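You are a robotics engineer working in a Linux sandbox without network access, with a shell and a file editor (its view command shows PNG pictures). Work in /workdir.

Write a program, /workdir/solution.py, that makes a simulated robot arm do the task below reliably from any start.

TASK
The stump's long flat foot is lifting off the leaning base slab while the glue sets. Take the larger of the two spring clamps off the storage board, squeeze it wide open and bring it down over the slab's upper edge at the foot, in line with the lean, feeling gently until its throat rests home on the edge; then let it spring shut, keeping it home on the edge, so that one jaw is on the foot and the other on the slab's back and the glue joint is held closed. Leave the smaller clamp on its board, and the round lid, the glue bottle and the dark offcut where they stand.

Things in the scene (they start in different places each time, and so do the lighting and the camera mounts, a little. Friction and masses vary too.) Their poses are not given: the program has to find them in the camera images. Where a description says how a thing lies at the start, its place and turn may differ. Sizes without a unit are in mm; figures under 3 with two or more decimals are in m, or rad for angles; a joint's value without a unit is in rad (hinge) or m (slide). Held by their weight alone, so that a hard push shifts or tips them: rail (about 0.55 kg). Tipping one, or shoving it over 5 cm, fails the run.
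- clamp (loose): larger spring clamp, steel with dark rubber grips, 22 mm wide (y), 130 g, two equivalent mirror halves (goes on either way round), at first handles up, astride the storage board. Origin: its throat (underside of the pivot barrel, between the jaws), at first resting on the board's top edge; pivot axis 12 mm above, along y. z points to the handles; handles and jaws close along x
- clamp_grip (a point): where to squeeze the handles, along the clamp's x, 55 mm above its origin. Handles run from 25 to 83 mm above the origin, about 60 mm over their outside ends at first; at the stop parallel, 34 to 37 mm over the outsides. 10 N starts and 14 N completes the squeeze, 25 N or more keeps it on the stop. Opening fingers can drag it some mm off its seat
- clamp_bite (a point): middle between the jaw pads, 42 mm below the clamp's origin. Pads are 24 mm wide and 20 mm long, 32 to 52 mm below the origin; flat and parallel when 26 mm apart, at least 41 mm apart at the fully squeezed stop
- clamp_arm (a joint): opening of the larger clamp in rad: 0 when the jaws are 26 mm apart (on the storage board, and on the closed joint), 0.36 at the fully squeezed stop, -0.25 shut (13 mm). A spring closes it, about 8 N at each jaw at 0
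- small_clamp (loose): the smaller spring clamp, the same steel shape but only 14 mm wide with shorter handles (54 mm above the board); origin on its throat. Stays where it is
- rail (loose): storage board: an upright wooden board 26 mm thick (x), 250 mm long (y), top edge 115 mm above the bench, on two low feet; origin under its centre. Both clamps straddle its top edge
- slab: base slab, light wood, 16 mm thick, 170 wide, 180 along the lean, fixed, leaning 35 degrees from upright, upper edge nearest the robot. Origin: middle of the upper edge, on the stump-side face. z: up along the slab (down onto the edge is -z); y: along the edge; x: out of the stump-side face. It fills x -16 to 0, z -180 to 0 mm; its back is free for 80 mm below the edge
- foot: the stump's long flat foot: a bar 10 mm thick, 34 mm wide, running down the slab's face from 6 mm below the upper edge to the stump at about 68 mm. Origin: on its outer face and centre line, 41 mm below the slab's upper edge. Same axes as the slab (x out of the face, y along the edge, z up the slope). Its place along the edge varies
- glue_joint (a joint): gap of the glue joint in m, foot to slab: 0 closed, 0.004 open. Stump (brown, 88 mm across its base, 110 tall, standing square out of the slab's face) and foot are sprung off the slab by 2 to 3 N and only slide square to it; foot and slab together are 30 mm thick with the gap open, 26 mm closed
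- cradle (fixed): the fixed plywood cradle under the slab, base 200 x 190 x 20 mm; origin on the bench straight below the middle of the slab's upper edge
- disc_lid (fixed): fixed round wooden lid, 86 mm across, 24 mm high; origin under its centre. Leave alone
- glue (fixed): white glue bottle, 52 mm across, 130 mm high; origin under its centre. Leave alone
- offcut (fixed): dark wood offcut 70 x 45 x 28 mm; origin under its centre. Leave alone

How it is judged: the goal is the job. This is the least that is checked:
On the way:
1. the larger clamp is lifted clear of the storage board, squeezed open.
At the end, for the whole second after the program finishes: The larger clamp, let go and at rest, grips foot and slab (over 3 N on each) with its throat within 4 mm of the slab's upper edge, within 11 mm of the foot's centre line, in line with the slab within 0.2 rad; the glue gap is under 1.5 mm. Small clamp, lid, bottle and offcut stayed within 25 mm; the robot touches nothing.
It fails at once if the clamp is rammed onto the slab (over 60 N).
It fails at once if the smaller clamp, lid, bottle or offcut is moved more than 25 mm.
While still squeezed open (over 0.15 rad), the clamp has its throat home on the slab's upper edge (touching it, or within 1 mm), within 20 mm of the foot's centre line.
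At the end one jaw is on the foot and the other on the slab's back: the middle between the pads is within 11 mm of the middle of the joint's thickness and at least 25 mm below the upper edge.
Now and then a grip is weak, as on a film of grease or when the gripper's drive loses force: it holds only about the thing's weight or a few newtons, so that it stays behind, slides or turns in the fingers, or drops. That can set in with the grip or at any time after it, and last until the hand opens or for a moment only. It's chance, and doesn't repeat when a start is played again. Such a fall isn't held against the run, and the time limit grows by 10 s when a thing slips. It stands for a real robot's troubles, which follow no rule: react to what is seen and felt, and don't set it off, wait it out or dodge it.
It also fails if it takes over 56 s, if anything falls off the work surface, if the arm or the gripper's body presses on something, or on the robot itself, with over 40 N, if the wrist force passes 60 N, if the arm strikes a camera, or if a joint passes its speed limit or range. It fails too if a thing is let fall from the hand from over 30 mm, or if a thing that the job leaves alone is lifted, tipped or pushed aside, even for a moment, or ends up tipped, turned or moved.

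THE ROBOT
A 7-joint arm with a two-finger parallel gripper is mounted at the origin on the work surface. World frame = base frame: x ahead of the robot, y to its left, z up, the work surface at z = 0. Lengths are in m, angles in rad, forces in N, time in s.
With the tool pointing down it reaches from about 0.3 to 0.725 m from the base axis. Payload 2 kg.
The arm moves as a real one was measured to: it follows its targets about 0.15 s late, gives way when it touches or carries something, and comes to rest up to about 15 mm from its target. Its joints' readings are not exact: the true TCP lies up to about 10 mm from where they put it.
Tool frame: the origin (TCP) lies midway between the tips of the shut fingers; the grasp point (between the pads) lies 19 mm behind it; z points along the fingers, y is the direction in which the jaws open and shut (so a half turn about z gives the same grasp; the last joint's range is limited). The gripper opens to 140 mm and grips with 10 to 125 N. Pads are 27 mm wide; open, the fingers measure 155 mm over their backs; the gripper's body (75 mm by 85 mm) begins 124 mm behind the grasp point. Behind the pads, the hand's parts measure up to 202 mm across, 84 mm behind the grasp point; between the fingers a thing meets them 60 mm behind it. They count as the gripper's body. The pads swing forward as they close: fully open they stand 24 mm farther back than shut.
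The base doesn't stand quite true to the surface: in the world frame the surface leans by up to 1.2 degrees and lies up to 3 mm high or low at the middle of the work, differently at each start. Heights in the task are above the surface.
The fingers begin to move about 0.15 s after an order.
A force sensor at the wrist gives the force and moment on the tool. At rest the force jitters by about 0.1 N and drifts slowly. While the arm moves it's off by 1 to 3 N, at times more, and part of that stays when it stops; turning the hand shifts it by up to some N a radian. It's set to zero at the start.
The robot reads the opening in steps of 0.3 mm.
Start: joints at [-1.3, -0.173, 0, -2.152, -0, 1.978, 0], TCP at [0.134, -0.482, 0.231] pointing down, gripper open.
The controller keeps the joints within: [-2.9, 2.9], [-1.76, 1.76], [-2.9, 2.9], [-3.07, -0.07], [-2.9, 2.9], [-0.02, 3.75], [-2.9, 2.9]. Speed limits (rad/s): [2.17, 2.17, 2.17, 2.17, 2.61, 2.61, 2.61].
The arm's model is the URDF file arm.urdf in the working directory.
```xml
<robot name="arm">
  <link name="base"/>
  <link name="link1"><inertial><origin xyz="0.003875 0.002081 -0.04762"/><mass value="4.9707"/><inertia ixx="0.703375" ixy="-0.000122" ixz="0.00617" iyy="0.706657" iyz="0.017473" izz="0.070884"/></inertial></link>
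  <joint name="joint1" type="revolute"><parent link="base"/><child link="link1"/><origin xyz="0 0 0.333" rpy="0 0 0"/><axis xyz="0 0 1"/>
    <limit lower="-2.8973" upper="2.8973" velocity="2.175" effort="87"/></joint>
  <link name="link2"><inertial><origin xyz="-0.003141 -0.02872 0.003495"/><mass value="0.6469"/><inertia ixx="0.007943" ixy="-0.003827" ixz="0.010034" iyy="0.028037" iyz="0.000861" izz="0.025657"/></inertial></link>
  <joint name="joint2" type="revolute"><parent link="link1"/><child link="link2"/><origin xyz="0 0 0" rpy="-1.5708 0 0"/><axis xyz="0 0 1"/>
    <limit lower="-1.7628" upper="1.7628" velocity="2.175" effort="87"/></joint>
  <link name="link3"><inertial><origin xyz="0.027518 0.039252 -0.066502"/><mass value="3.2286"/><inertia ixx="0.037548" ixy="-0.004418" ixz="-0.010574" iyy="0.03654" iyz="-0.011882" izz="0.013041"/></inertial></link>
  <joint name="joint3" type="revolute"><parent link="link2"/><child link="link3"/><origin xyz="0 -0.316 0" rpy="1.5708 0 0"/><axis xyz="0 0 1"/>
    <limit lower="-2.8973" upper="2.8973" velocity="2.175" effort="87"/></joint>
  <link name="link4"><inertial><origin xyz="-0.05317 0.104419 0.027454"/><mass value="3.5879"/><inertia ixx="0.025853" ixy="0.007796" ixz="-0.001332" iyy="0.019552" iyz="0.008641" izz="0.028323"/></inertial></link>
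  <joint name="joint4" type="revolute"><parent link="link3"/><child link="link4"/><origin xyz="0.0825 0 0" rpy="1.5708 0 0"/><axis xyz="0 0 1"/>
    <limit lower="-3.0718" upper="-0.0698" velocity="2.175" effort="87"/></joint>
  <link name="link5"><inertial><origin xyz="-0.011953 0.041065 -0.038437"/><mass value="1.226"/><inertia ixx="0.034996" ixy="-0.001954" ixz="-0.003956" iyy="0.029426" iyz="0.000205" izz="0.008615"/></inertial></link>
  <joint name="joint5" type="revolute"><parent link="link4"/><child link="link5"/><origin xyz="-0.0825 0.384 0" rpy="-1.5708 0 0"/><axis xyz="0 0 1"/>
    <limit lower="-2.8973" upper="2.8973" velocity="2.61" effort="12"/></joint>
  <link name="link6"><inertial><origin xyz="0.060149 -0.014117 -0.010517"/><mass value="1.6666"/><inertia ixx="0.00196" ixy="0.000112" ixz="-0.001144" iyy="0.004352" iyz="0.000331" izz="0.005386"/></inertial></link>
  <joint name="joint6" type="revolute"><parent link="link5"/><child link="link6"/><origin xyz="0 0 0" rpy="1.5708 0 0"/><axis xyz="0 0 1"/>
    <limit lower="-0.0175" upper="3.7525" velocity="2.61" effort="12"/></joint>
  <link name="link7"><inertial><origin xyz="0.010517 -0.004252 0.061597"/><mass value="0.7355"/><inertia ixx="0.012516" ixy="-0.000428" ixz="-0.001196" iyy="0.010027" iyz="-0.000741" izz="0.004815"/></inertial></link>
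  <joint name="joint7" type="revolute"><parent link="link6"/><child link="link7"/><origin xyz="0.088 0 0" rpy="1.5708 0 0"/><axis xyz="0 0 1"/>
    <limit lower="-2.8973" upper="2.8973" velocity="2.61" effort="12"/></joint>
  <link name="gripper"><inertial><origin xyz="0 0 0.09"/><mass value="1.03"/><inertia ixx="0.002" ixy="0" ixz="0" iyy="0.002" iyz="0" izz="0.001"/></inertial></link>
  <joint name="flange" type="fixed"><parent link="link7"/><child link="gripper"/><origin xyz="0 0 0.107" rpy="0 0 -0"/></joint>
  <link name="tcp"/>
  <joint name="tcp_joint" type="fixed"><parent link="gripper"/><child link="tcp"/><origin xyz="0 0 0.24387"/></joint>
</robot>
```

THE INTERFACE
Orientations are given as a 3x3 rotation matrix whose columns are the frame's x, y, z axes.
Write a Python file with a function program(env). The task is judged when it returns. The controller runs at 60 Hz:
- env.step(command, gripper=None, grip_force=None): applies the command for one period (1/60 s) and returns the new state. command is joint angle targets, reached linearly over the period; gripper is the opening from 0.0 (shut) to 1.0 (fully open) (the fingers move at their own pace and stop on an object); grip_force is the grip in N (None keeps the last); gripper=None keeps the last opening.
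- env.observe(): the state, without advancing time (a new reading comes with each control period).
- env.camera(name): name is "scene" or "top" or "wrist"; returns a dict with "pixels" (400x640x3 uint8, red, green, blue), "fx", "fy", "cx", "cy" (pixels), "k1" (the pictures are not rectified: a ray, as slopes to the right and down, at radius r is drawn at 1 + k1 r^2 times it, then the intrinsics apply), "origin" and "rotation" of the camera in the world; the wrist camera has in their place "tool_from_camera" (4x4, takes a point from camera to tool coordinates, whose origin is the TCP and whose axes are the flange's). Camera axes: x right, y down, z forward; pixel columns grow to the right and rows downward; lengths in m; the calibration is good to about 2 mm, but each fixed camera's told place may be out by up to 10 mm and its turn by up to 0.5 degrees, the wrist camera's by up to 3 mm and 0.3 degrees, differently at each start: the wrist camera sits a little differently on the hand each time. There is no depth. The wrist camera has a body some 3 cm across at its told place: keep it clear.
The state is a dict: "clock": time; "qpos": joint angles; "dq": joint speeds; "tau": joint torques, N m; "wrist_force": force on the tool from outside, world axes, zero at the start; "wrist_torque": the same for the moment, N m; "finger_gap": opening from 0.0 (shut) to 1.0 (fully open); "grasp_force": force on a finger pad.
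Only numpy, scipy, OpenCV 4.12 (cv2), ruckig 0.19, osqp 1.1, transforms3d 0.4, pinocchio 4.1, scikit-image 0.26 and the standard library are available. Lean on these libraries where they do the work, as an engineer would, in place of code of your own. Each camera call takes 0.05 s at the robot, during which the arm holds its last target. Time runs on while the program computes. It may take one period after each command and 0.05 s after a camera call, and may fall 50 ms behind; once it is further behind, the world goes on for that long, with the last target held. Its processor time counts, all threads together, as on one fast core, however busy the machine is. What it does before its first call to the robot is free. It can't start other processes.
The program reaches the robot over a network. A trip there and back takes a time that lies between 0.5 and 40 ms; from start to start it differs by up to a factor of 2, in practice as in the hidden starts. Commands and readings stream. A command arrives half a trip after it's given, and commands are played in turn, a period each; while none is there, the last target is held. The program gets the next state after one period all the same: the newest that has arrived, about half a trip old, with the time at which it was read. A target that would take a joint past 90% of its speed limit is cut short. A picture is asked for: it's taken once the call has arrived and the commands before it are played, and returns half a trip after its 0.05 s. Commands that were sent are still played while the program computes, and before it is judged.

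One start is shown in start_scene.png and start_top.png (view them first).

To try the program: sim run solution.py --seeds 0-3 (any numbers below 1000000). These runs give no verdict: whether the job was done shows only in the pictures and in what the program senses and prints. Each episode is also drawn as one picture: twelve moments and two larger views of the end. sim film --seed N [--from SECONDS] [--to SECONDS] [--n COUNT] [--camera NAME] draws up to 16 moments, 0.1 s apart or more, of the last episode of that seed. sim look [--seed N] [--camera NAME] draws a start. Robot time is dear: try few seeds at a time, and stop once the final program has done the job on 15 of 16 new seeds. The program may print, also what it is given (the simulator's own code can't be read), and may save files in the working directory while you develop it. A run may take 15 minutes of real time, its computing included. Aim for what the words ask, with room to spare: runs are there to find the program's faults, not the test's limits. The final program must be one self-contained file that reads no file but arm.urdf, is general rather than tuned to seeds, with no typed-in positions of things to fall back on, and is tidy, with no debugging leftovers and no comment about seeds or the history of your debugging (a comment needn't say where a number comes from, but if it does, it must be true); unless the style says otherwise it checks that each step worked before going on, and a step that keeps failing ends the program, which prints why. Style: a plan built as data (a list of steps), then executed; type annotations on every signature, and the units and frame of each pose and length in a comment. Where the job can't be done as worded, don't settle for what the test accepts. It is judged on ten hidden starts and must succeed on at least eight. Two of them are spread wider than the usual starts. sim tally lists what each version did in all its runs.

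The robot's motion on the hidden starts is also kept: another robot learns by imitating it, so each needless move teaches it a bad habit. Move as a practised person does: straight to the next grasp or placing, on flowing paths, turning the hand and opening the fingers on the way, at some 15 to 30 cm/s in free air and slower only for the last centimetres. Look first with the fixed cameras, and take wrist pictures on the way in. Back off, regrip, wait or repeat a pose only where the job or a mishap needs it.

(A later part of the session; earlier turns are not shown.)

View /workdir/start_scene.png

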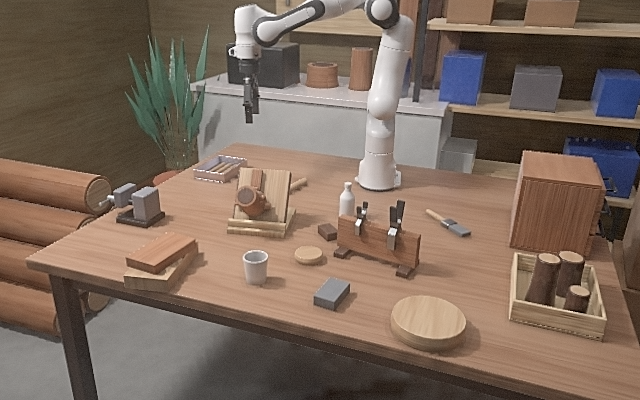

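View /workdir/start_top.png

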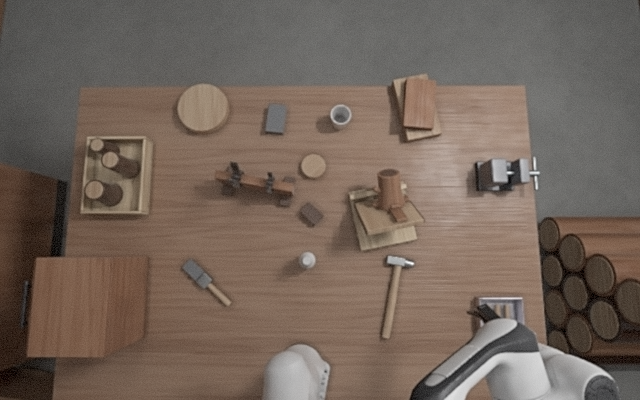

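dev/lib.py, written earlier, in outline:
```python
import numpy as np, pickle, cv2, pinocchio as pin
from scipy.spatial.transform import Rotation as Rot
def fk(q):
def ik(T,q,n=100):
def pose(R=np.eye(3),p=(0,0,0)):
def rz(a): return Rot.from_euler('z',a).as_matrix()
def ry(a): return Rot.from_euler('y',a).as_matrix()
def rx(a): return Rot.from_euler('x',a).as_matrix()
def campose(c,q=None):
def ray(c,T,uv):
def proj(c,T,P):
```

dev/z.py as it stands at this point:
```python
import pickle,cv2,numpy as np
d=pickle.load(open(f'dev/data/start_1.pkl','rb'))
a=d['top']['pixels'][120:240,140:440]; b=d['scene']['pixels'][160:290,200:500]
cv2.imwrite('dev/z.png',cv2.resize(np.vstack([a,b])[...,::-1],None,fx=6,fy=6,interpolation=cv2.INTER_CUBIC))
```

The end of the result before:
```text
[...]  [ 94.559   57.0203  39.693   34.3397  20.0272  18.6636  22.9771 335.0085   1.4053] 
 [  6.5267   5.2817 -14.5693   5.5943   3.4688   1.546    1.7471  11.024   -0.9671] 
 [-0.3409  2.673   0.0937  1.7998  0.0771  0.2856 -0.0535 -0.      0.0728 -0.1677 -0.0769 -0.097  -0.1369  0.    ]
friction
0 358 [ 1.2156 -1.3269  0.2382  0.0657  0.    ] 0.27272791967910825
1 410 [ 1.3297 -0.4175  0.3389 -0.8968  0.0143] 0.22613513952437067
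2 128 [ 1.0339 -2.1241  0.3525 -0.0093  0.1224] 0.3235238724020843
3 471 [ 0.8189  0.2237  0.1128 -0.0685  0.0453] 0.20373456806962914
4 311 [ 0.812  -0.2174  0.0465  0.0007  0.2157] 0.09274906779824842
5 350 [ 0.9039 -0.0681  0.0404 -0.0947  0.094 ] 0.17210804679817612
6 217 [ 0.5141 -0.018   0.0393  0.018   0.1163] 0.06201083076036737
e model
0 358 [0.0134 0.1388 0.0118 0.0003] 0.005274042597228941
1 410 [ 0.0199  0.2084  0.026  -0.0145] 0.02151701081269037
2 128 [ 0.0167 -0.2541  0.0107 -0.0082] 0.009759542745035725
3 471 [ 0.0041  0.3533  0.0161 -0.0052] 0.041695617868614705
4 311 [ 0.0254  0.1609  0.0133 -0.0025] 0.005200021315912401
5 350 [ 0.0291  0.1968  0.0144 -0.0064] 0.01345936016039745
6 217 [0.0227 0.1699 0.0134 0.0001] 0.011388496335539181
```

```bash
cd /workdir/dev; cat > big.py <<'E'
from lib import *
p1=pickle.load(open('data/survey1.pkl','rb'))[0];p2=pickle.load(open('data/survey2.pkl','rb'))[0]
def cr(p,x,y,w,h,f): return cv2.resize(p[0]['pixels'][y:y+h,x:x+w],None,fx=f,fy=f,interpolation=cv2.INTER_CUBIC)
a=np.hstack([cr(p2[5],270,105,90,135,8),cr(p1[2],190,65,270,216,5)[:, :1200]])
b=np.hstack([cr(p1[3],245,75,192,170,5),cr(p1[4],195,30,192,170,5)])
cv2.imwrite('z.png',np.vstack([a,b])[...,::-1])
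E
python3 big.py
```

View /workdir/dev/z.png

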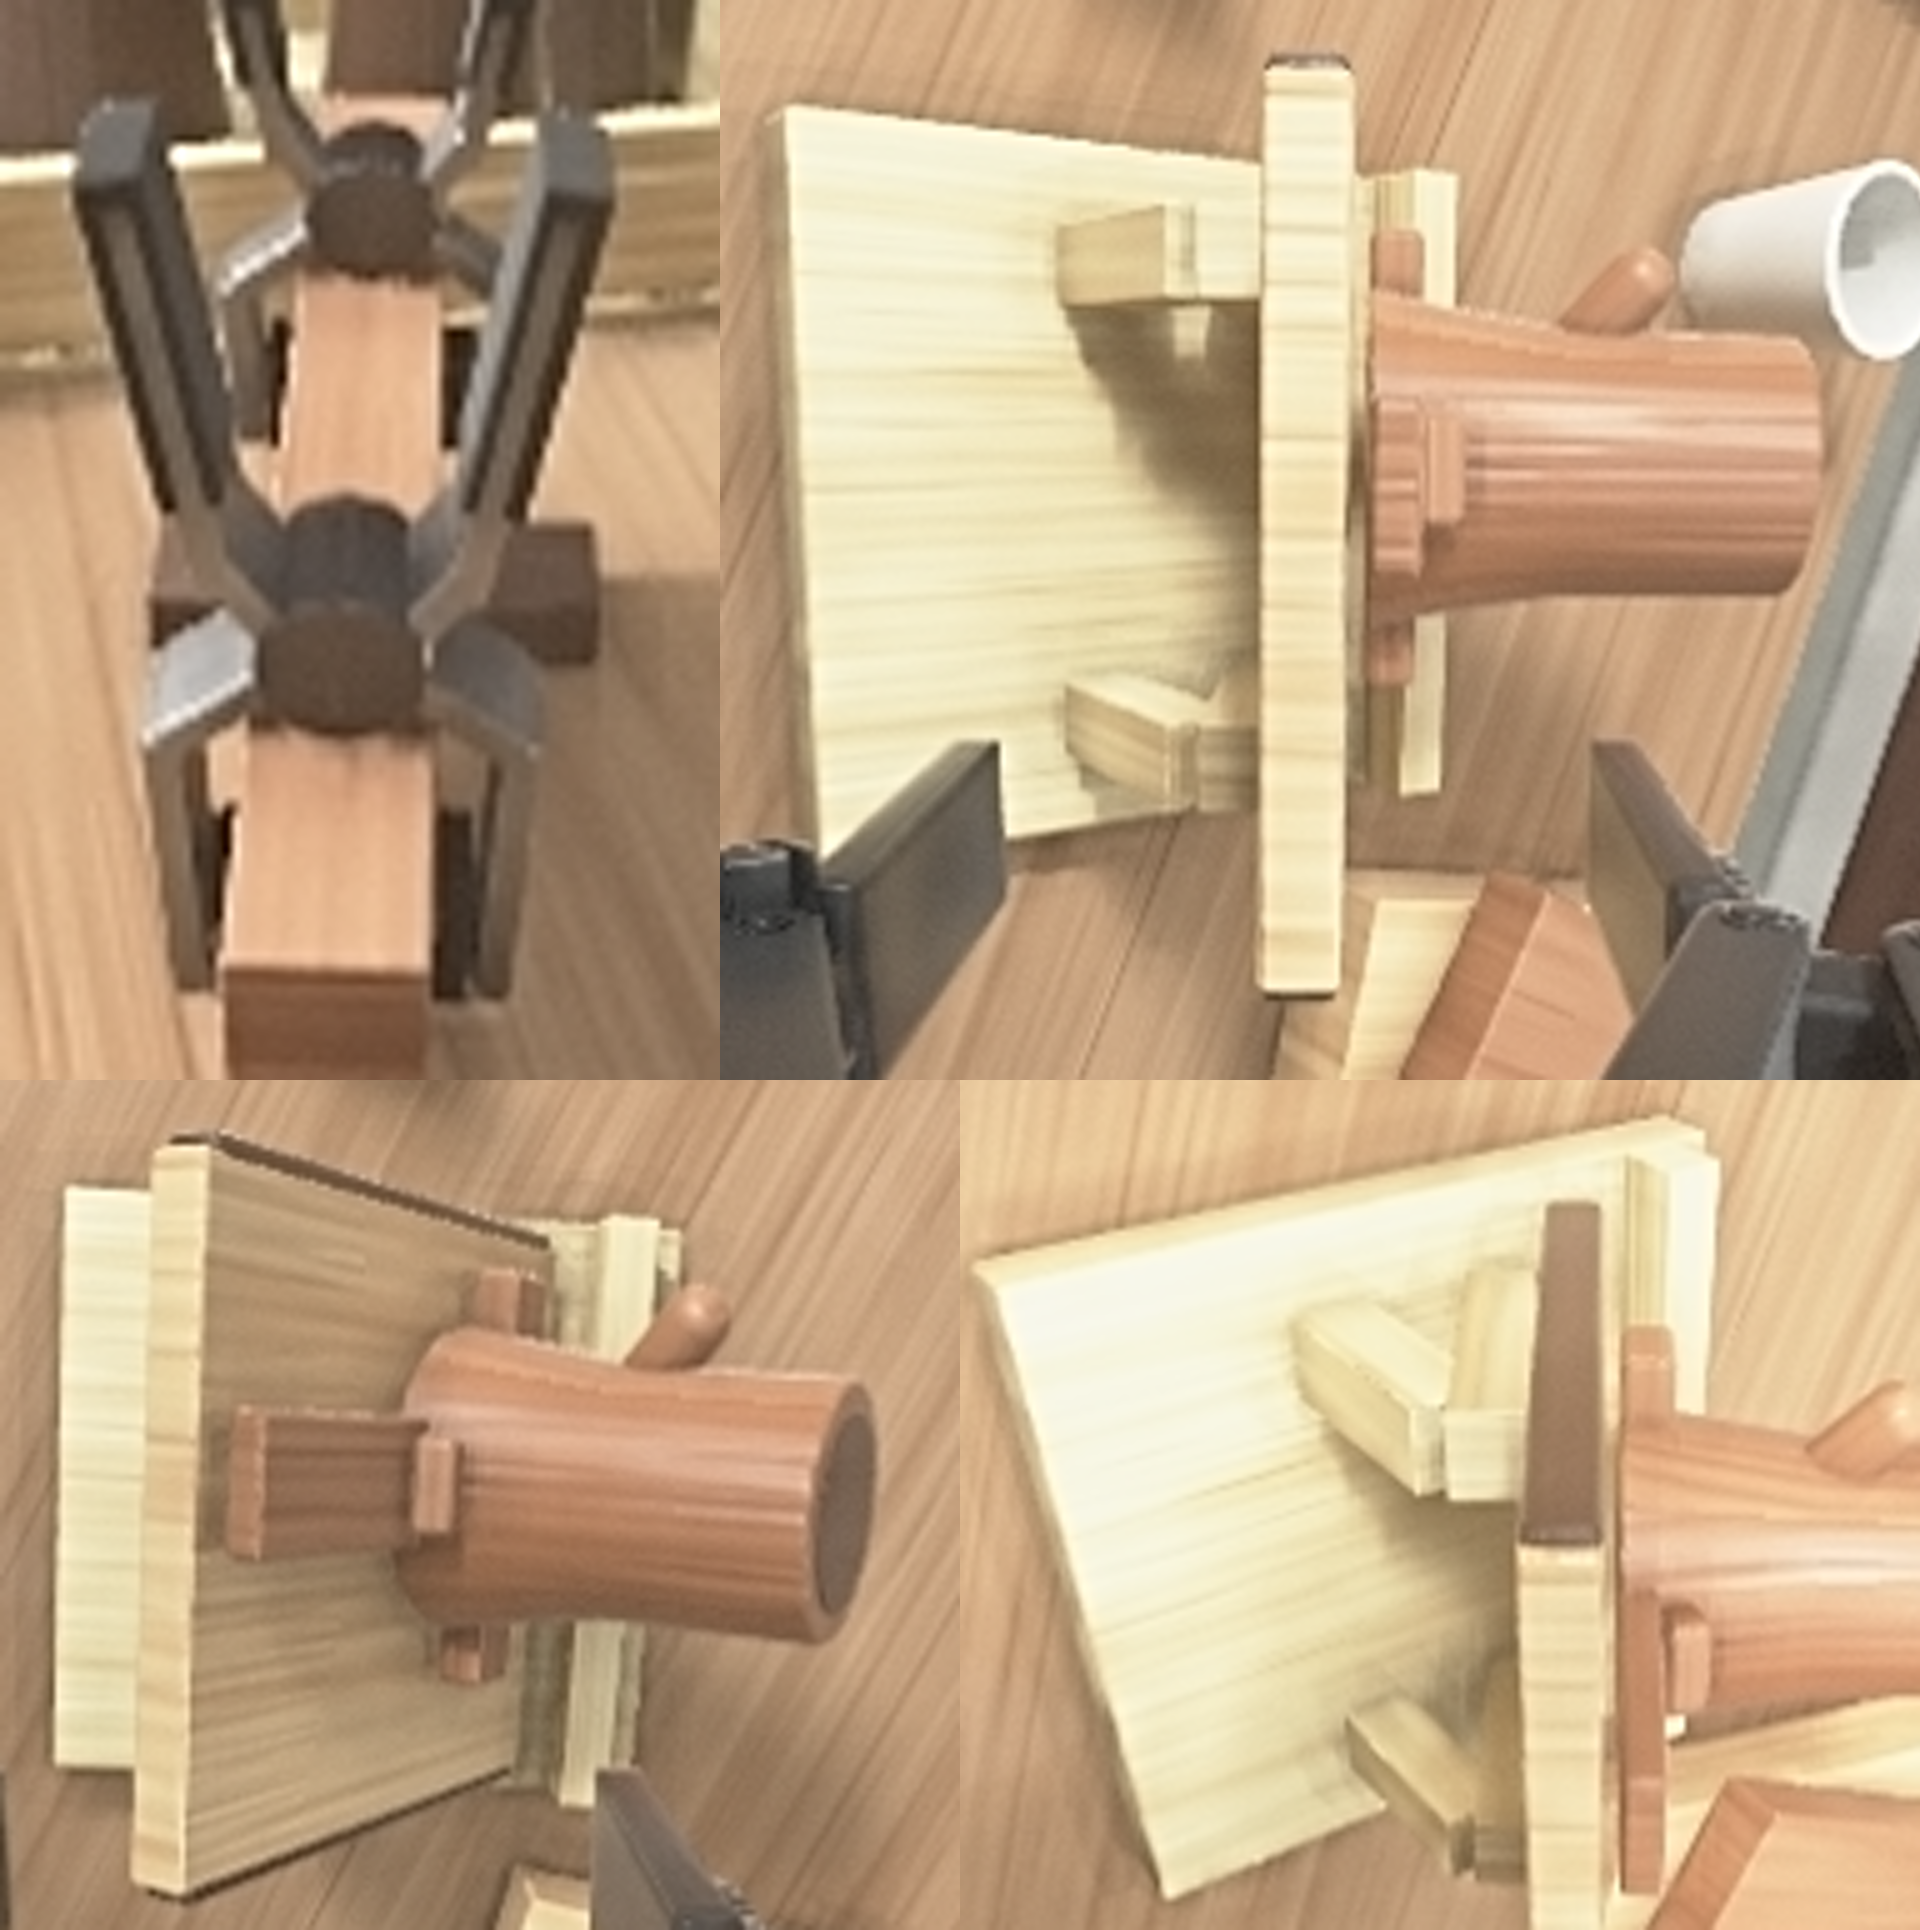

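```bash
cd /workdir/dev; cat > core.py <<'E'
from __future__ import annotations

from dataclasses import dataclass, field, replace
from typing import Any, Callable, Generator, Sequence

import cv2
import numpy as np
import pinocchio as pin
from scipy.spatial import ConvexHull

Array = np.ndarray
Job = Generator[None, None, Any]  # a computation in slices, each shorter than a control period
MM = 1e-3
cv2.setNumThreads(1)


def pose(position: Sequence[float] = (0, 0, 0), turn: Sequence[float] = (0, 0, 0)) -> Array:
    """4x4 pose from a position (m) and a rotation vector (rad), both in the parent frame."""
    result = np.eye(4)
    result[:3, :3] = pin.exp3(np.asarray(turn, float))
    result[:3, 3] = position
    return result


def apply(frame: Array, points: Array) -> Array:
    """Points (m) given in a frame, expressed in that frame's parent."""
    return points @ frame[:3, :3].T + frame[:3, 3]


inv = np.linalg.inv


class Body:
    """A rigid union of convex solids, with points sampled along its edges (m, own frame)."""

    def __init__(self, solids: Sequence[Array], spacing: float) -> None:
        planes, rows = [], []
        for corners in solids:
            hull = ConvexHull(corners)
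            planes.append(np.unique(hull.equations.round(6), axis=0))
            for face, neighbours in enumerate(hull.neighbors):
                for k, other in enumerate(neighbours):
                    left, right = hull.equations[[face, other], :3]
                    if other < face or left @ right > 0.9999:
                        continue
                    start, end = corners[np.delete(hull.simplices[face], k)]
                    length = np.linalg.norm(end - start)
                    count = max(1, round(length / spacing))
                    rows += [(start + (end - start) * (i + 0.5) / count, (end - start) / length, left, right)
                             for i in range(count)]
        self.points, self.tangents, self.left, self.right = map(np.array, zip(*rows))
        self.sharp = (self.left * self.right).sum(1) < 0.6
        self.planes = np.vstack(planes)
        self.first_plane = np.cumsum([0] + [len(p) for p in planes[:-1]])

    def facing(self, eye: Array) -> Array:
        """Indices of the edge points that can show from an eye point (m, own frame)."""
        sight = eye - self.points
        left, right = (sight * self.left).sum(1) > 0, (sight * self.right).sum(1) > 0
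        return np.flatnonzero((left != right) | (left & self.sharp))

    def hides(self, points: Array, eye: Array) -> Array:
        """Which points (m, own frame) this body hides from an eye point."""
        normals, offsets = self.planes[:, :3], self.planes[:, 3:] + 0.3 * MM
        at_point = normals @ points.T + offsets
        slope = normals @ eye[:, None] + offsets - at_point
        crossing = -at_point / np.where(abs(slope) < 1e-12, 1e-12, slope)
        enter = np.maximum.reduceat(np.where(slope < 0, crossing, 0.0), self.first_plane)
        leave = np.minimum.reduceat(np.where(slope < 0, 1.0, crossing), self.first_plane)
        return (np.maximum(enter, 0) < np.minimum(leave, 1)).any(0)


def box(x: Sequence[float], y: Sequence[float], z: Sequence[float]) -> Array:
    """Corners (m) of a box given by its ranges (mm)."""
    return np.array([(a, b, c) for a in x for b in y for c in z]) * MM


def prism(outline: Sequence[Sequence[float]], width: float) -> Array:
    """Corners (m) of an x-z outline (mm) drawn out to a width (mm) along y."""
    return np.array([(x, y, z) for x, z in outline for y in (-width / 2, width / 2)]) * MM


def circle(radius: float, u: float, v: float) -> Array:
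    """Points of a circle about (u, v), in the unit of its arguments."""
    angles = np.arange(16) * np.pi / 8
    return np.c_[u + radius * np.cos(angles), v + radius * np.sin(angles)]


Scene = list[tuple[Body, Array]]  # bodies with their poses (m) in a common frame


class View:
    """A picture with its camera's pose (m) in the frame in which things are sought."""

    def __init__(self, picture: dict[str, Any], camera: Array, blockers: Scene = ()) -> None:
        self.pixels, self.camera, self.blockers = picture["pixels"], camera, list(blockers)
        self.focal = np.array([picture["fx"], picture["fy"]])
        self.centre = np.array([picture["cx"], picture["cy"]])
        self.k1 = picture["k1"]
        logs = cv2.LUT(self.pixels, np.log(np.arange(256, dtype=np.float32) + 20))
        self.colour = cv2.transform(logs, np.float32([[0.33, 0.34, 0.33], [3.5, -3.5, 0], [0, 2.0, -2.0]]))

    def project(self, points: Array) -> Array:
        """Pixel positions of points (m, in the camera's parent frame)."""
        local = (points - self.camera[:3, 3]) @ self.camera[:3, :3]
        slopes = local[..., :2] / np.maximum(local[..., 2:], 0.01)
        radius2 = np.minimum((slopes * slopes).sum(-1, keepdims=True), 3.0)
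        return slopes * (1 + self.k1 * radius2) * self.focal + self.centre

    def edges(self, scene: Scene) -> tuple[list[Array], Array, Array]:
        """Visible edge points of a scene: their indices per body, pixels and unit normals in the picture."""
        eye = self.camera[:3, 3]
        chosen = [body.facing(apply(inv(frame), eye)) for body, frame in scene]
        points = gather(scene, chosen)
        tangents = np.vstack([body.tangents[i] @ frame[:3, :3].T for (body, frame), i in zip(scene, chosen)])
        pixels = self.project(points)
        along = self.project(points + tangents * MM) - pixels
        length = np.linalg.norm(along, axis=1)
        seen = ((pixels > 4) & (pixels < np.array(self.pixels.shape[1::-1]) - 5)).all(1)
        seen &= length > 0.2 * length.max()
        for body, frame in scene + self.blockers:
            back = inv(frame)
            seen[seen] = ~body.hides(apply(back, points[seen]), apply(back, eye))
        parts = np.split(seen, np.cumsum([len(i) for i in chosen])[:-1])
        normals = along[seen, ::-1] * (1, -1) / length[seen, None]
        return [i[part] for i, part in zip(chosen, parts)], pixels[seen], normals

    def contrast(self, pixels: Array, normals: Array, offsets: Array) -> Array:
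        """Colour contrast across each edge point, at evenly spaced offsets (pixels) along its normal."""
        step = offsets[1] - offsets[0]
        wider = np.r_[offsets[0] - step, offsets, offsets[-1] + step]
        grid = pixels[:, None] + normals[:, None] * wider[:, None]
        along = normals[:, None, ::-1] * (1, -1)
        profile = sum(cv2.remap(self.colour, (grid + k * along).astype(np.float32), None, cv2.INTER_LINEAR,
                                borderMode=cv2.BORDER_REPLICATE) for k in (-1.2, 0, 1.2))
        return np.linalg.norm(profile[:, 2:] - profile[:, :-2], axis=2) / (6 * step)


def gather(scene: Scene, chosen: Sequence[Array]) -> Array:
    """The chosen edge points of a scene's bodies (m, common frame)."""
    return np.vstack([apply(frame, body.points[i]) for (body, frame), i in zip(scene, chosen)])


@dataclass
class Fit:
    values: Array   # fitted parameters, m and rad
    support: float  # share of the model's visible edges that lie on an edge of the picture


def fit(views: Sequence[View], build: Callable[[Array], Scene], start: Array, spread: Array,
        reaches: Sequence[float] = (3, 2, 1.5, 1, 1), prior: Array | None = None) -> Job:
    """Robust Gauss-Newton fit of a model's edges to the pictures' edges."""
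    values, prior = np.array(start, float), start if prior is None else prior
    offsets = np.arange(-7, 7.01, 0.7)
    for reach in reaches:
        scene = build(values)
        nudged = [build(values + 1e-4 * unit) for unit in np.eye(len(values))]
        rows, misses, strengths = [], [], []
        for view in views:
            chosen, pixels, normals = view.edges(scene)
            if len(pixels) < 10:
                return Fit(values, 0.0)
            moved = view.project(np.array([gather(other, chosen) for other in nudged]))
            rows.append(((moved - pixels) * normals).sum(2).T / 1e-4)
            contrast = view.contrast(pixels, normals, offsets)
            before, here, after = contrast[:, :-2], contrast[:, 1:-1], contrast[:, 2:]
            merit = np.sqrt(here) * (here >= before) * (here > after) * np.exp(-0.125 * (offsets[1:-1] / reach) ** 2)
            best = np.arange(len(pixels)), merit.argmax(1)
            bend = np.minimum(before[best] - 2 * here[best] + after[best], -1e-6)
            misses.append(offsets[1 + best[1]] + 0.7 * np.clip(0.5 * (before[best] - after[best]) / bend, -0.5, 0.5))
            strengths.append(np.clip((here[best] - 0.02) / 0.08, 0, 1))
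            yield
        rows, misses, strengths = np.vstack(rows), np.concatenate(misses), np.concatenate(strengths)
        change = np.zeros(len(values))
        for _ in range(4):
            left = misses - rows @ change
            weighted = rows.T * strengths / (1 + (left / reach) ** 2) ** 2
            change = np.linalg.solve(weighted @ rows + np.diag(spread ** -2.0),
                                     weighted @ misses + (prior - values) / spread ** 2)
        values += change
    return Fit(values, float(np.mean(strengths * (abs(left) < 1.0))))


def finish(job: Job) -> Any:
    """Run a job to its end at once."""
    try:
        while True:
            next(job)
    except StopIteration as stop:
        return stop.value
E
cat > dbg.py <<'E'
from core import *
def overlay(v,scene,f=4,pad=15,size=None):
    ch,px,n=v.edges(scene)
    lo=np.maximum(px.min(0)-pad,0).astype(int);hi=np.minimum(px.max(0)+pad,(640,400)).astype(int)
    if size: f=min(size[0]/(hi-lo)[0],size[1]/(hi-lo)[1])
    im=cv2.resize(v.pixels[lo[1]:hi[1],lo[0]:hi[0]],None,fx=f,fy=f,interpolation=cv2.INTER_CUBIC)[...,::-1].copy()
    for p in px: cv2.circle(im,tuple((((p-lo+.5)*f-.5)*4).astype(int)),5 if f>3 else 3,(255,255,0),-1,cv2.LINE_AA,2)
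    if size:
        o=np.zeros((size[1],size[0],3),np.uint8);im=im[:size[1],:size[0]];o[:im.shape[0],:im.shape[1]]=im;im=o
    return im
def sheet(ims,n,name='/workdir/dev/z.png'):
    ims=list(ims)+[ims[0]*0]*(-len(ims)%n)
    cv2.imwrite(name,np.vstack([np.hstack(ims[i:i+n]) for i in range(0,len(ims),n)]))
E
cat > shape.py <<'E'
import lib,pickle
from dbg import *
p1=pickle.load(open('data/survey1.pkl','rb'))[0];p2=pickle.load(open('data/survey2.pkl','rb'))[0]
d=pickle.load(open('data/start_1.pkl','rb'))
LEAN=np.radians(35)
def slab(g):
    H=g['H']
    S=pose((0,0,H*MM),(0,-LEAN,0))
    fixed=[apply(S,box((-16,0),(-85,85),(-180,0))),box((g['c0'],g['c0']+200),(-95,95),(0,20)),box((g['l0'],g['l1']),(-g['lw'],g['lw']),(20,g['lh']))]
    cone=lambda *rings:np.array([(x,y,z) for x,r in rings for y,z in circle(r,0,g['sz'])])*MM
    st=[box((4,14),(-17,17),(-75,-6)),cone((4,44),(g['m'],g['r1'])),cone((g['m'],g['r1']),(114,g['r2']))]
    return fixed,[apply(S,s) for s in st]
g=dict(H=176.6,c0=-45,l0=120,l1=140,lw=95,lh=50,sz=-112,m=45,r1=35,r2=33)
a,b=slab(g);A=Body(a,.004);B=Body(b,.004)
def build(x):
    T=pose(x[:3],(0,0,x[3]))@pose(turn=(x[4],x[5],0)); return [(A,T),(B,T@pose((0,x[6],0)))]
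V=[View(c,lib.campose(c,s['qpos'])) for c,s in p1[:5]]+[View(d[n],lib.campose(d[n])) for n in('top','scene')]
ims=[]
for v in V[1:]:
    x=np.array([.59,-.286,0,.433,0,0,-.012])
    ims.append(overlay(v,build(x),size=(640,640)))
sheet(ims,3)
E
python3 shape.py
```

View /workdir/dev/z.png

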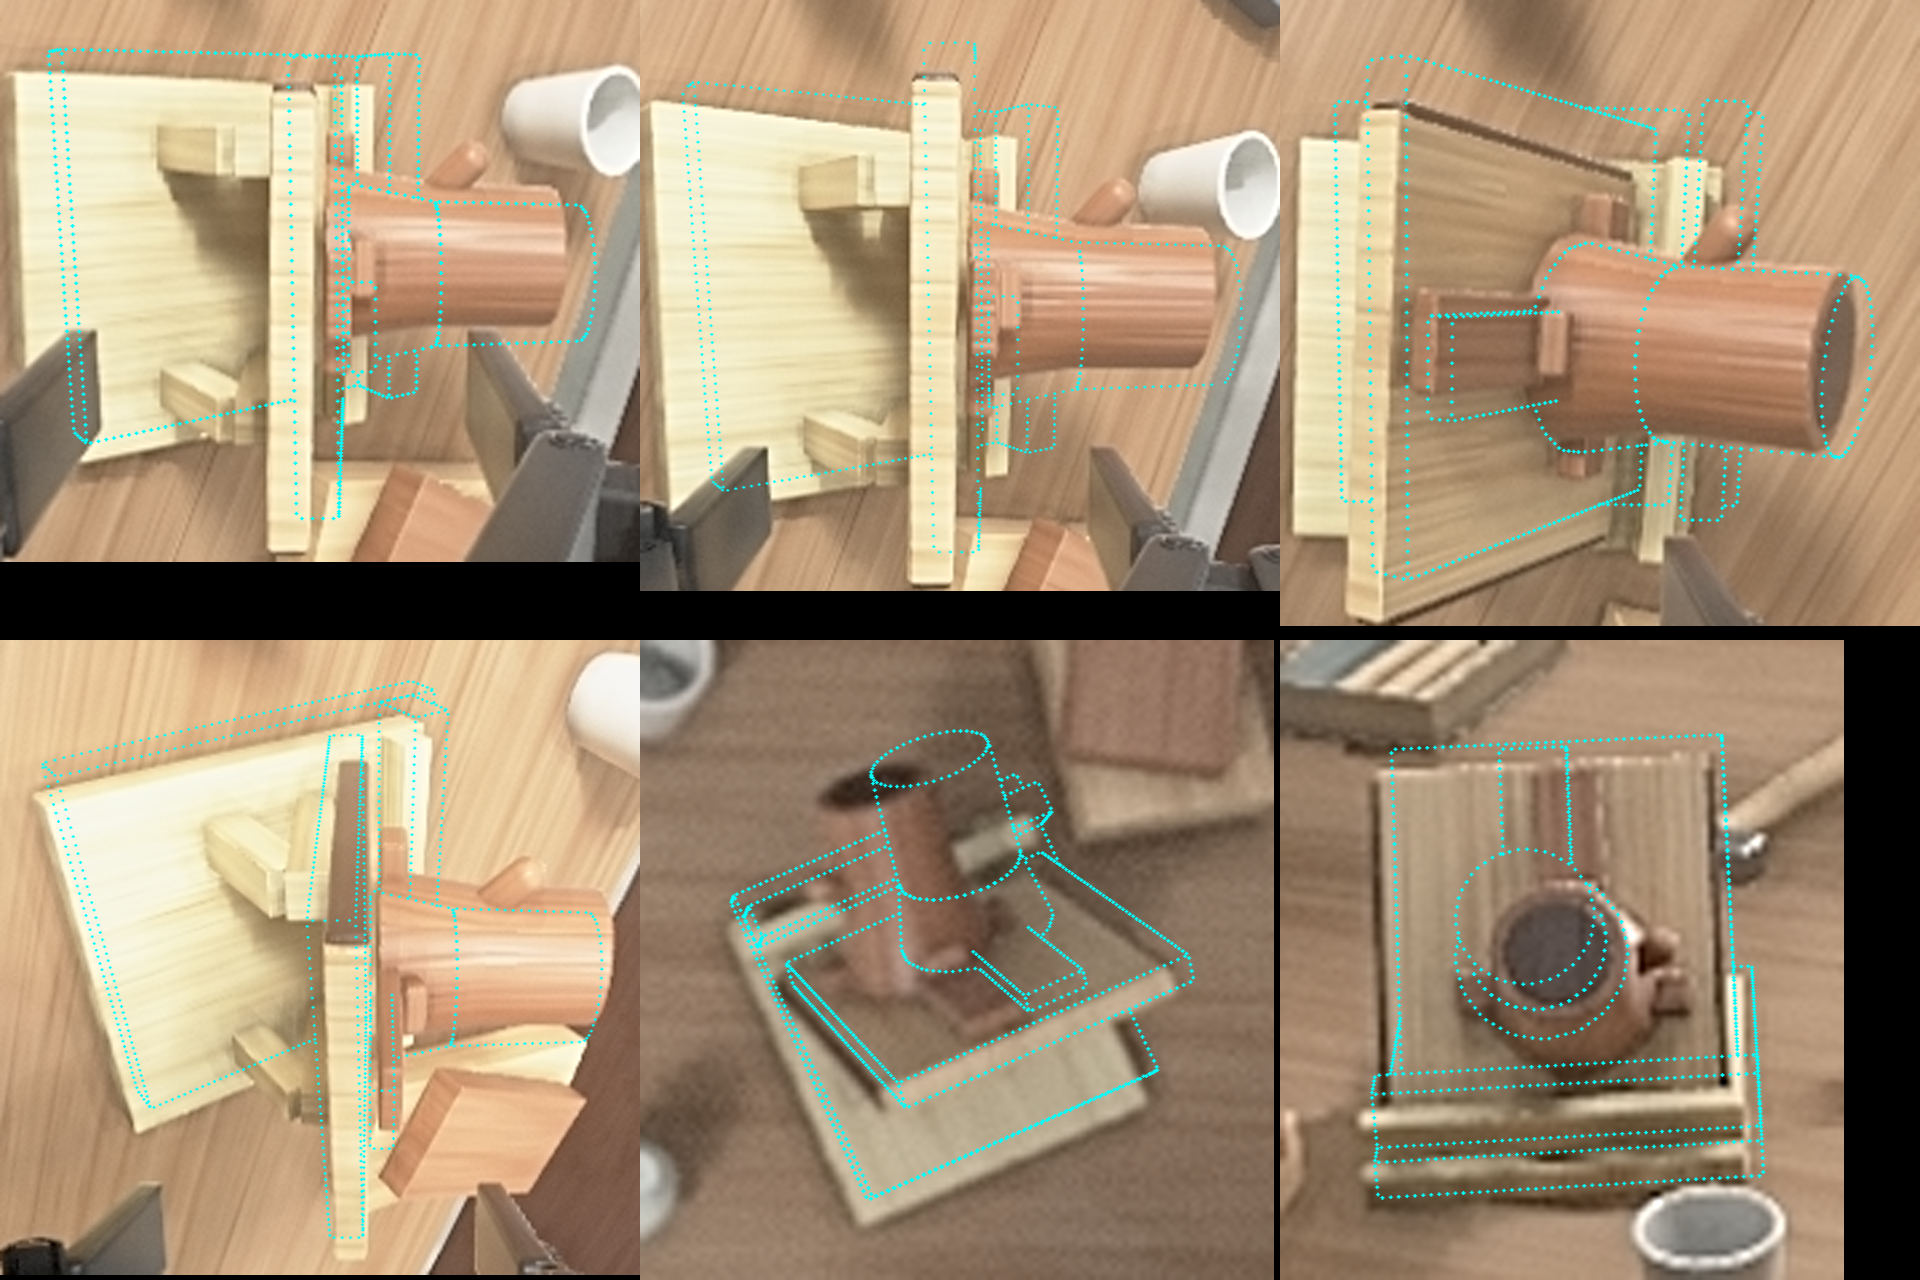

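```bash
cd /workdir/dev; cat >> dbg.py <<'E'
def score(v,scene,w=1.0):
    ch,px,n=v.edges(scene); o=np.arange(-2,2.01,.5)*w; c=np.minimum(v.contrast(px,n,o),.3)**.5
    return (c@(np.exp(-2*(o/w)**2)-.25)).sum()/2,len(px)
def shapefit(make,g,V,X,spread,keys,rounds=5,steps=(-6,-4,-2,-1,-.5,0,.5,1,2,4,6)):
    for it in range(rounds):
        build=make(g)
        for i,v in enumerate(V):
            f=finish(fit([v],build,X[i],spread,(6,5,4,3,2,1.5,1,1) if it<2 else (2,1,1)));X[i]=f.values
            if it==rounds-1: print(f)
        for k in keys:
            sc=[]
            for s in steps:
                b=make({**g,k:g[k]+s}); r=np.array([score(v,b(x),1.5 if it<2 else 1) for v,x in zip(V,X)]).sum(0); sc.append(r[0]/r[1])
            g[k]+=steps[int(np.argmax(sc))]
        print(g)
    return g,X
E
cat > shape.py <<'E'
import lib,pickle
from dbg import *
p1=pickle.load(open('data/survey1.pkl','rb'))[0]
d=pickle.load(open('data/start_1.pkl','rb'))
LEAN=np.radians(35)
def make(g):
    S=pose((0,0,g['H']*MM),(0,-LEAN,0))
    fixed=[apply(S,box((-16,0),(-g['w'],g['w']),(-180,0))),box((g['c0'],g['c0']+200),(-95,95),(0,20)),apply(S,box((g['l0'],g['l1']),(-g['lw'],g['lw']),(g['lz0'],g['lz1'])))]
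    cone=lambda *rings:np.array([(x,y,z) for x,r in rings for y,z in circle(r,0,g['sz'])])*MM
    st=[box((4,14),(-17,17),(-75,-6)),cone((4,44),(g['m'],30)),cone((5,g['r1']),(g['top'],g['r2']))]
    A=Body(fixed,.004);B=Body([apply(S,s) for s in st],.004)
    def build(x):
        T=pose(x[:3],(0,0,x[3]))@pose(turn=(x[4],x[5],0)); return [(A,T),(B,T@pose((0,x[6],0)))]
    return build
g=dict(H=176.6,w=86,c0=-55,l0=-16,l1=24,lw=95,lz0=-196,lz1=-180,sz=-112,m=50,r1=35,r2=33,top=114)
V=[View(c,lib.campose(c,s['qpos'])) for c,s in p1[:5]]+[View(d[n],lib.campose(d[n])) for n in('top','scene')]
X=[np.array([.587,-.299,0,.433,0,0,.008]) for v in V];X[5][:3]=.585,-.286,-.005;X[6][:3]=.587,-.292,-.01
g,X=shapefit(make,g,V,X,np.array([.02,.02,.01,.05,.01,.01,.01]),list(g))
sheet([overlay(v,make(g)(x),size=(640,640)) for v,x in zip(V[1:],X[1:])],3)
E
time python3 shape.py
```

View /workdir/dev/z.png

```text
{'H': 177.1, 'w': 86.5, 'c0': -55, 'l0': -20, 'l1': 26, 'lw': 95, 'lz0': -192, 'lz1': -179.5, 'sz': -114, 'm': 56, 'r1': 35.5, 'r2': 33, 'top': 114}
{'H': 177.1, 'w': 86.5, 'c0': -55, 'l0': -19.5, 'l1': 27, 'lw': 95.5, 'lz0': -192, 'lz1': -179.5, 'sz': -116, 'm': 62, 'r1': 36.0, 'r2': 33, 'top': 113.5}
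{'H': 177.1, 'w': 86.0, 'c0': -55, 'l0': -19.5, 'l1': 27, 'lw': 95.5, 'lz0': -192, 'lz1': -179.5, 'sz': -118, 'm': 68, 'r1': 36.0, 'r2': 33, 'top': 113.5}
{'H': 177.1, 'w': 85.5, 'c0': -55, 'l0': -19.5, 'l1': 27, 'lw': 95.5, 'lz0': -192, 'lz1': -179.5, 'sz': -118.5, 'm': 68, 'r1': 35.5, 'r2': 33, 'top': 113.5}
Fit(values=array([ 0.5875, -0.3011, -0.0127,  0.3899,  0.0055,  0.0164,  0.0106]), support=0.7207125661416642)
Fit(values=array([ 0.5868, -0.3004, -0.0075,  0.3941,  0.0013,  0.0173,  0.0113]), support=0.7495477634441752)
Fit(values=array([ 0.5877, -0.2992, -0.0055,  0.3956, -0.0005,  0.0159,  0.012 ]), support=0.7623522744318585)
Fit(values=array([ 0.5878, -0.3068,  0.0011,  0.393 , -0.0235,  0.0286,  0.0101]), support=0.8306613302357553)
Fit(values=array([ 0.5953, -0.2943,  0.0027,  0.3933, -0.0609, -0.0958,  0.0129]), support=0.43882049009091656)
Fit(values=array([ 0.5799, -0.2765, -0.0011,  0.4189, -0.0159,  0.0255,  0.0073]), support=0.7773677082745183)
Fit(values=array([ 0.5712, -0.312 , -0.0246,  0.477 , -0.0326,  0.0017,  0.0098]), support=0.8481462228465282)
{'H': 177.1, 'w': 85.5, 'c0': -55, 'l0': -19.0, 'l1': 27, 'lw': 95.5, 'lz0': -192, 'lz1': -179.5, 'sz': -118.5, 'm': 68, 'r1': 35.5, 'r2': 33, 'top': 113.5}

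real	0m17.972s
user	0m18.306s
sys	0m0.124s
```

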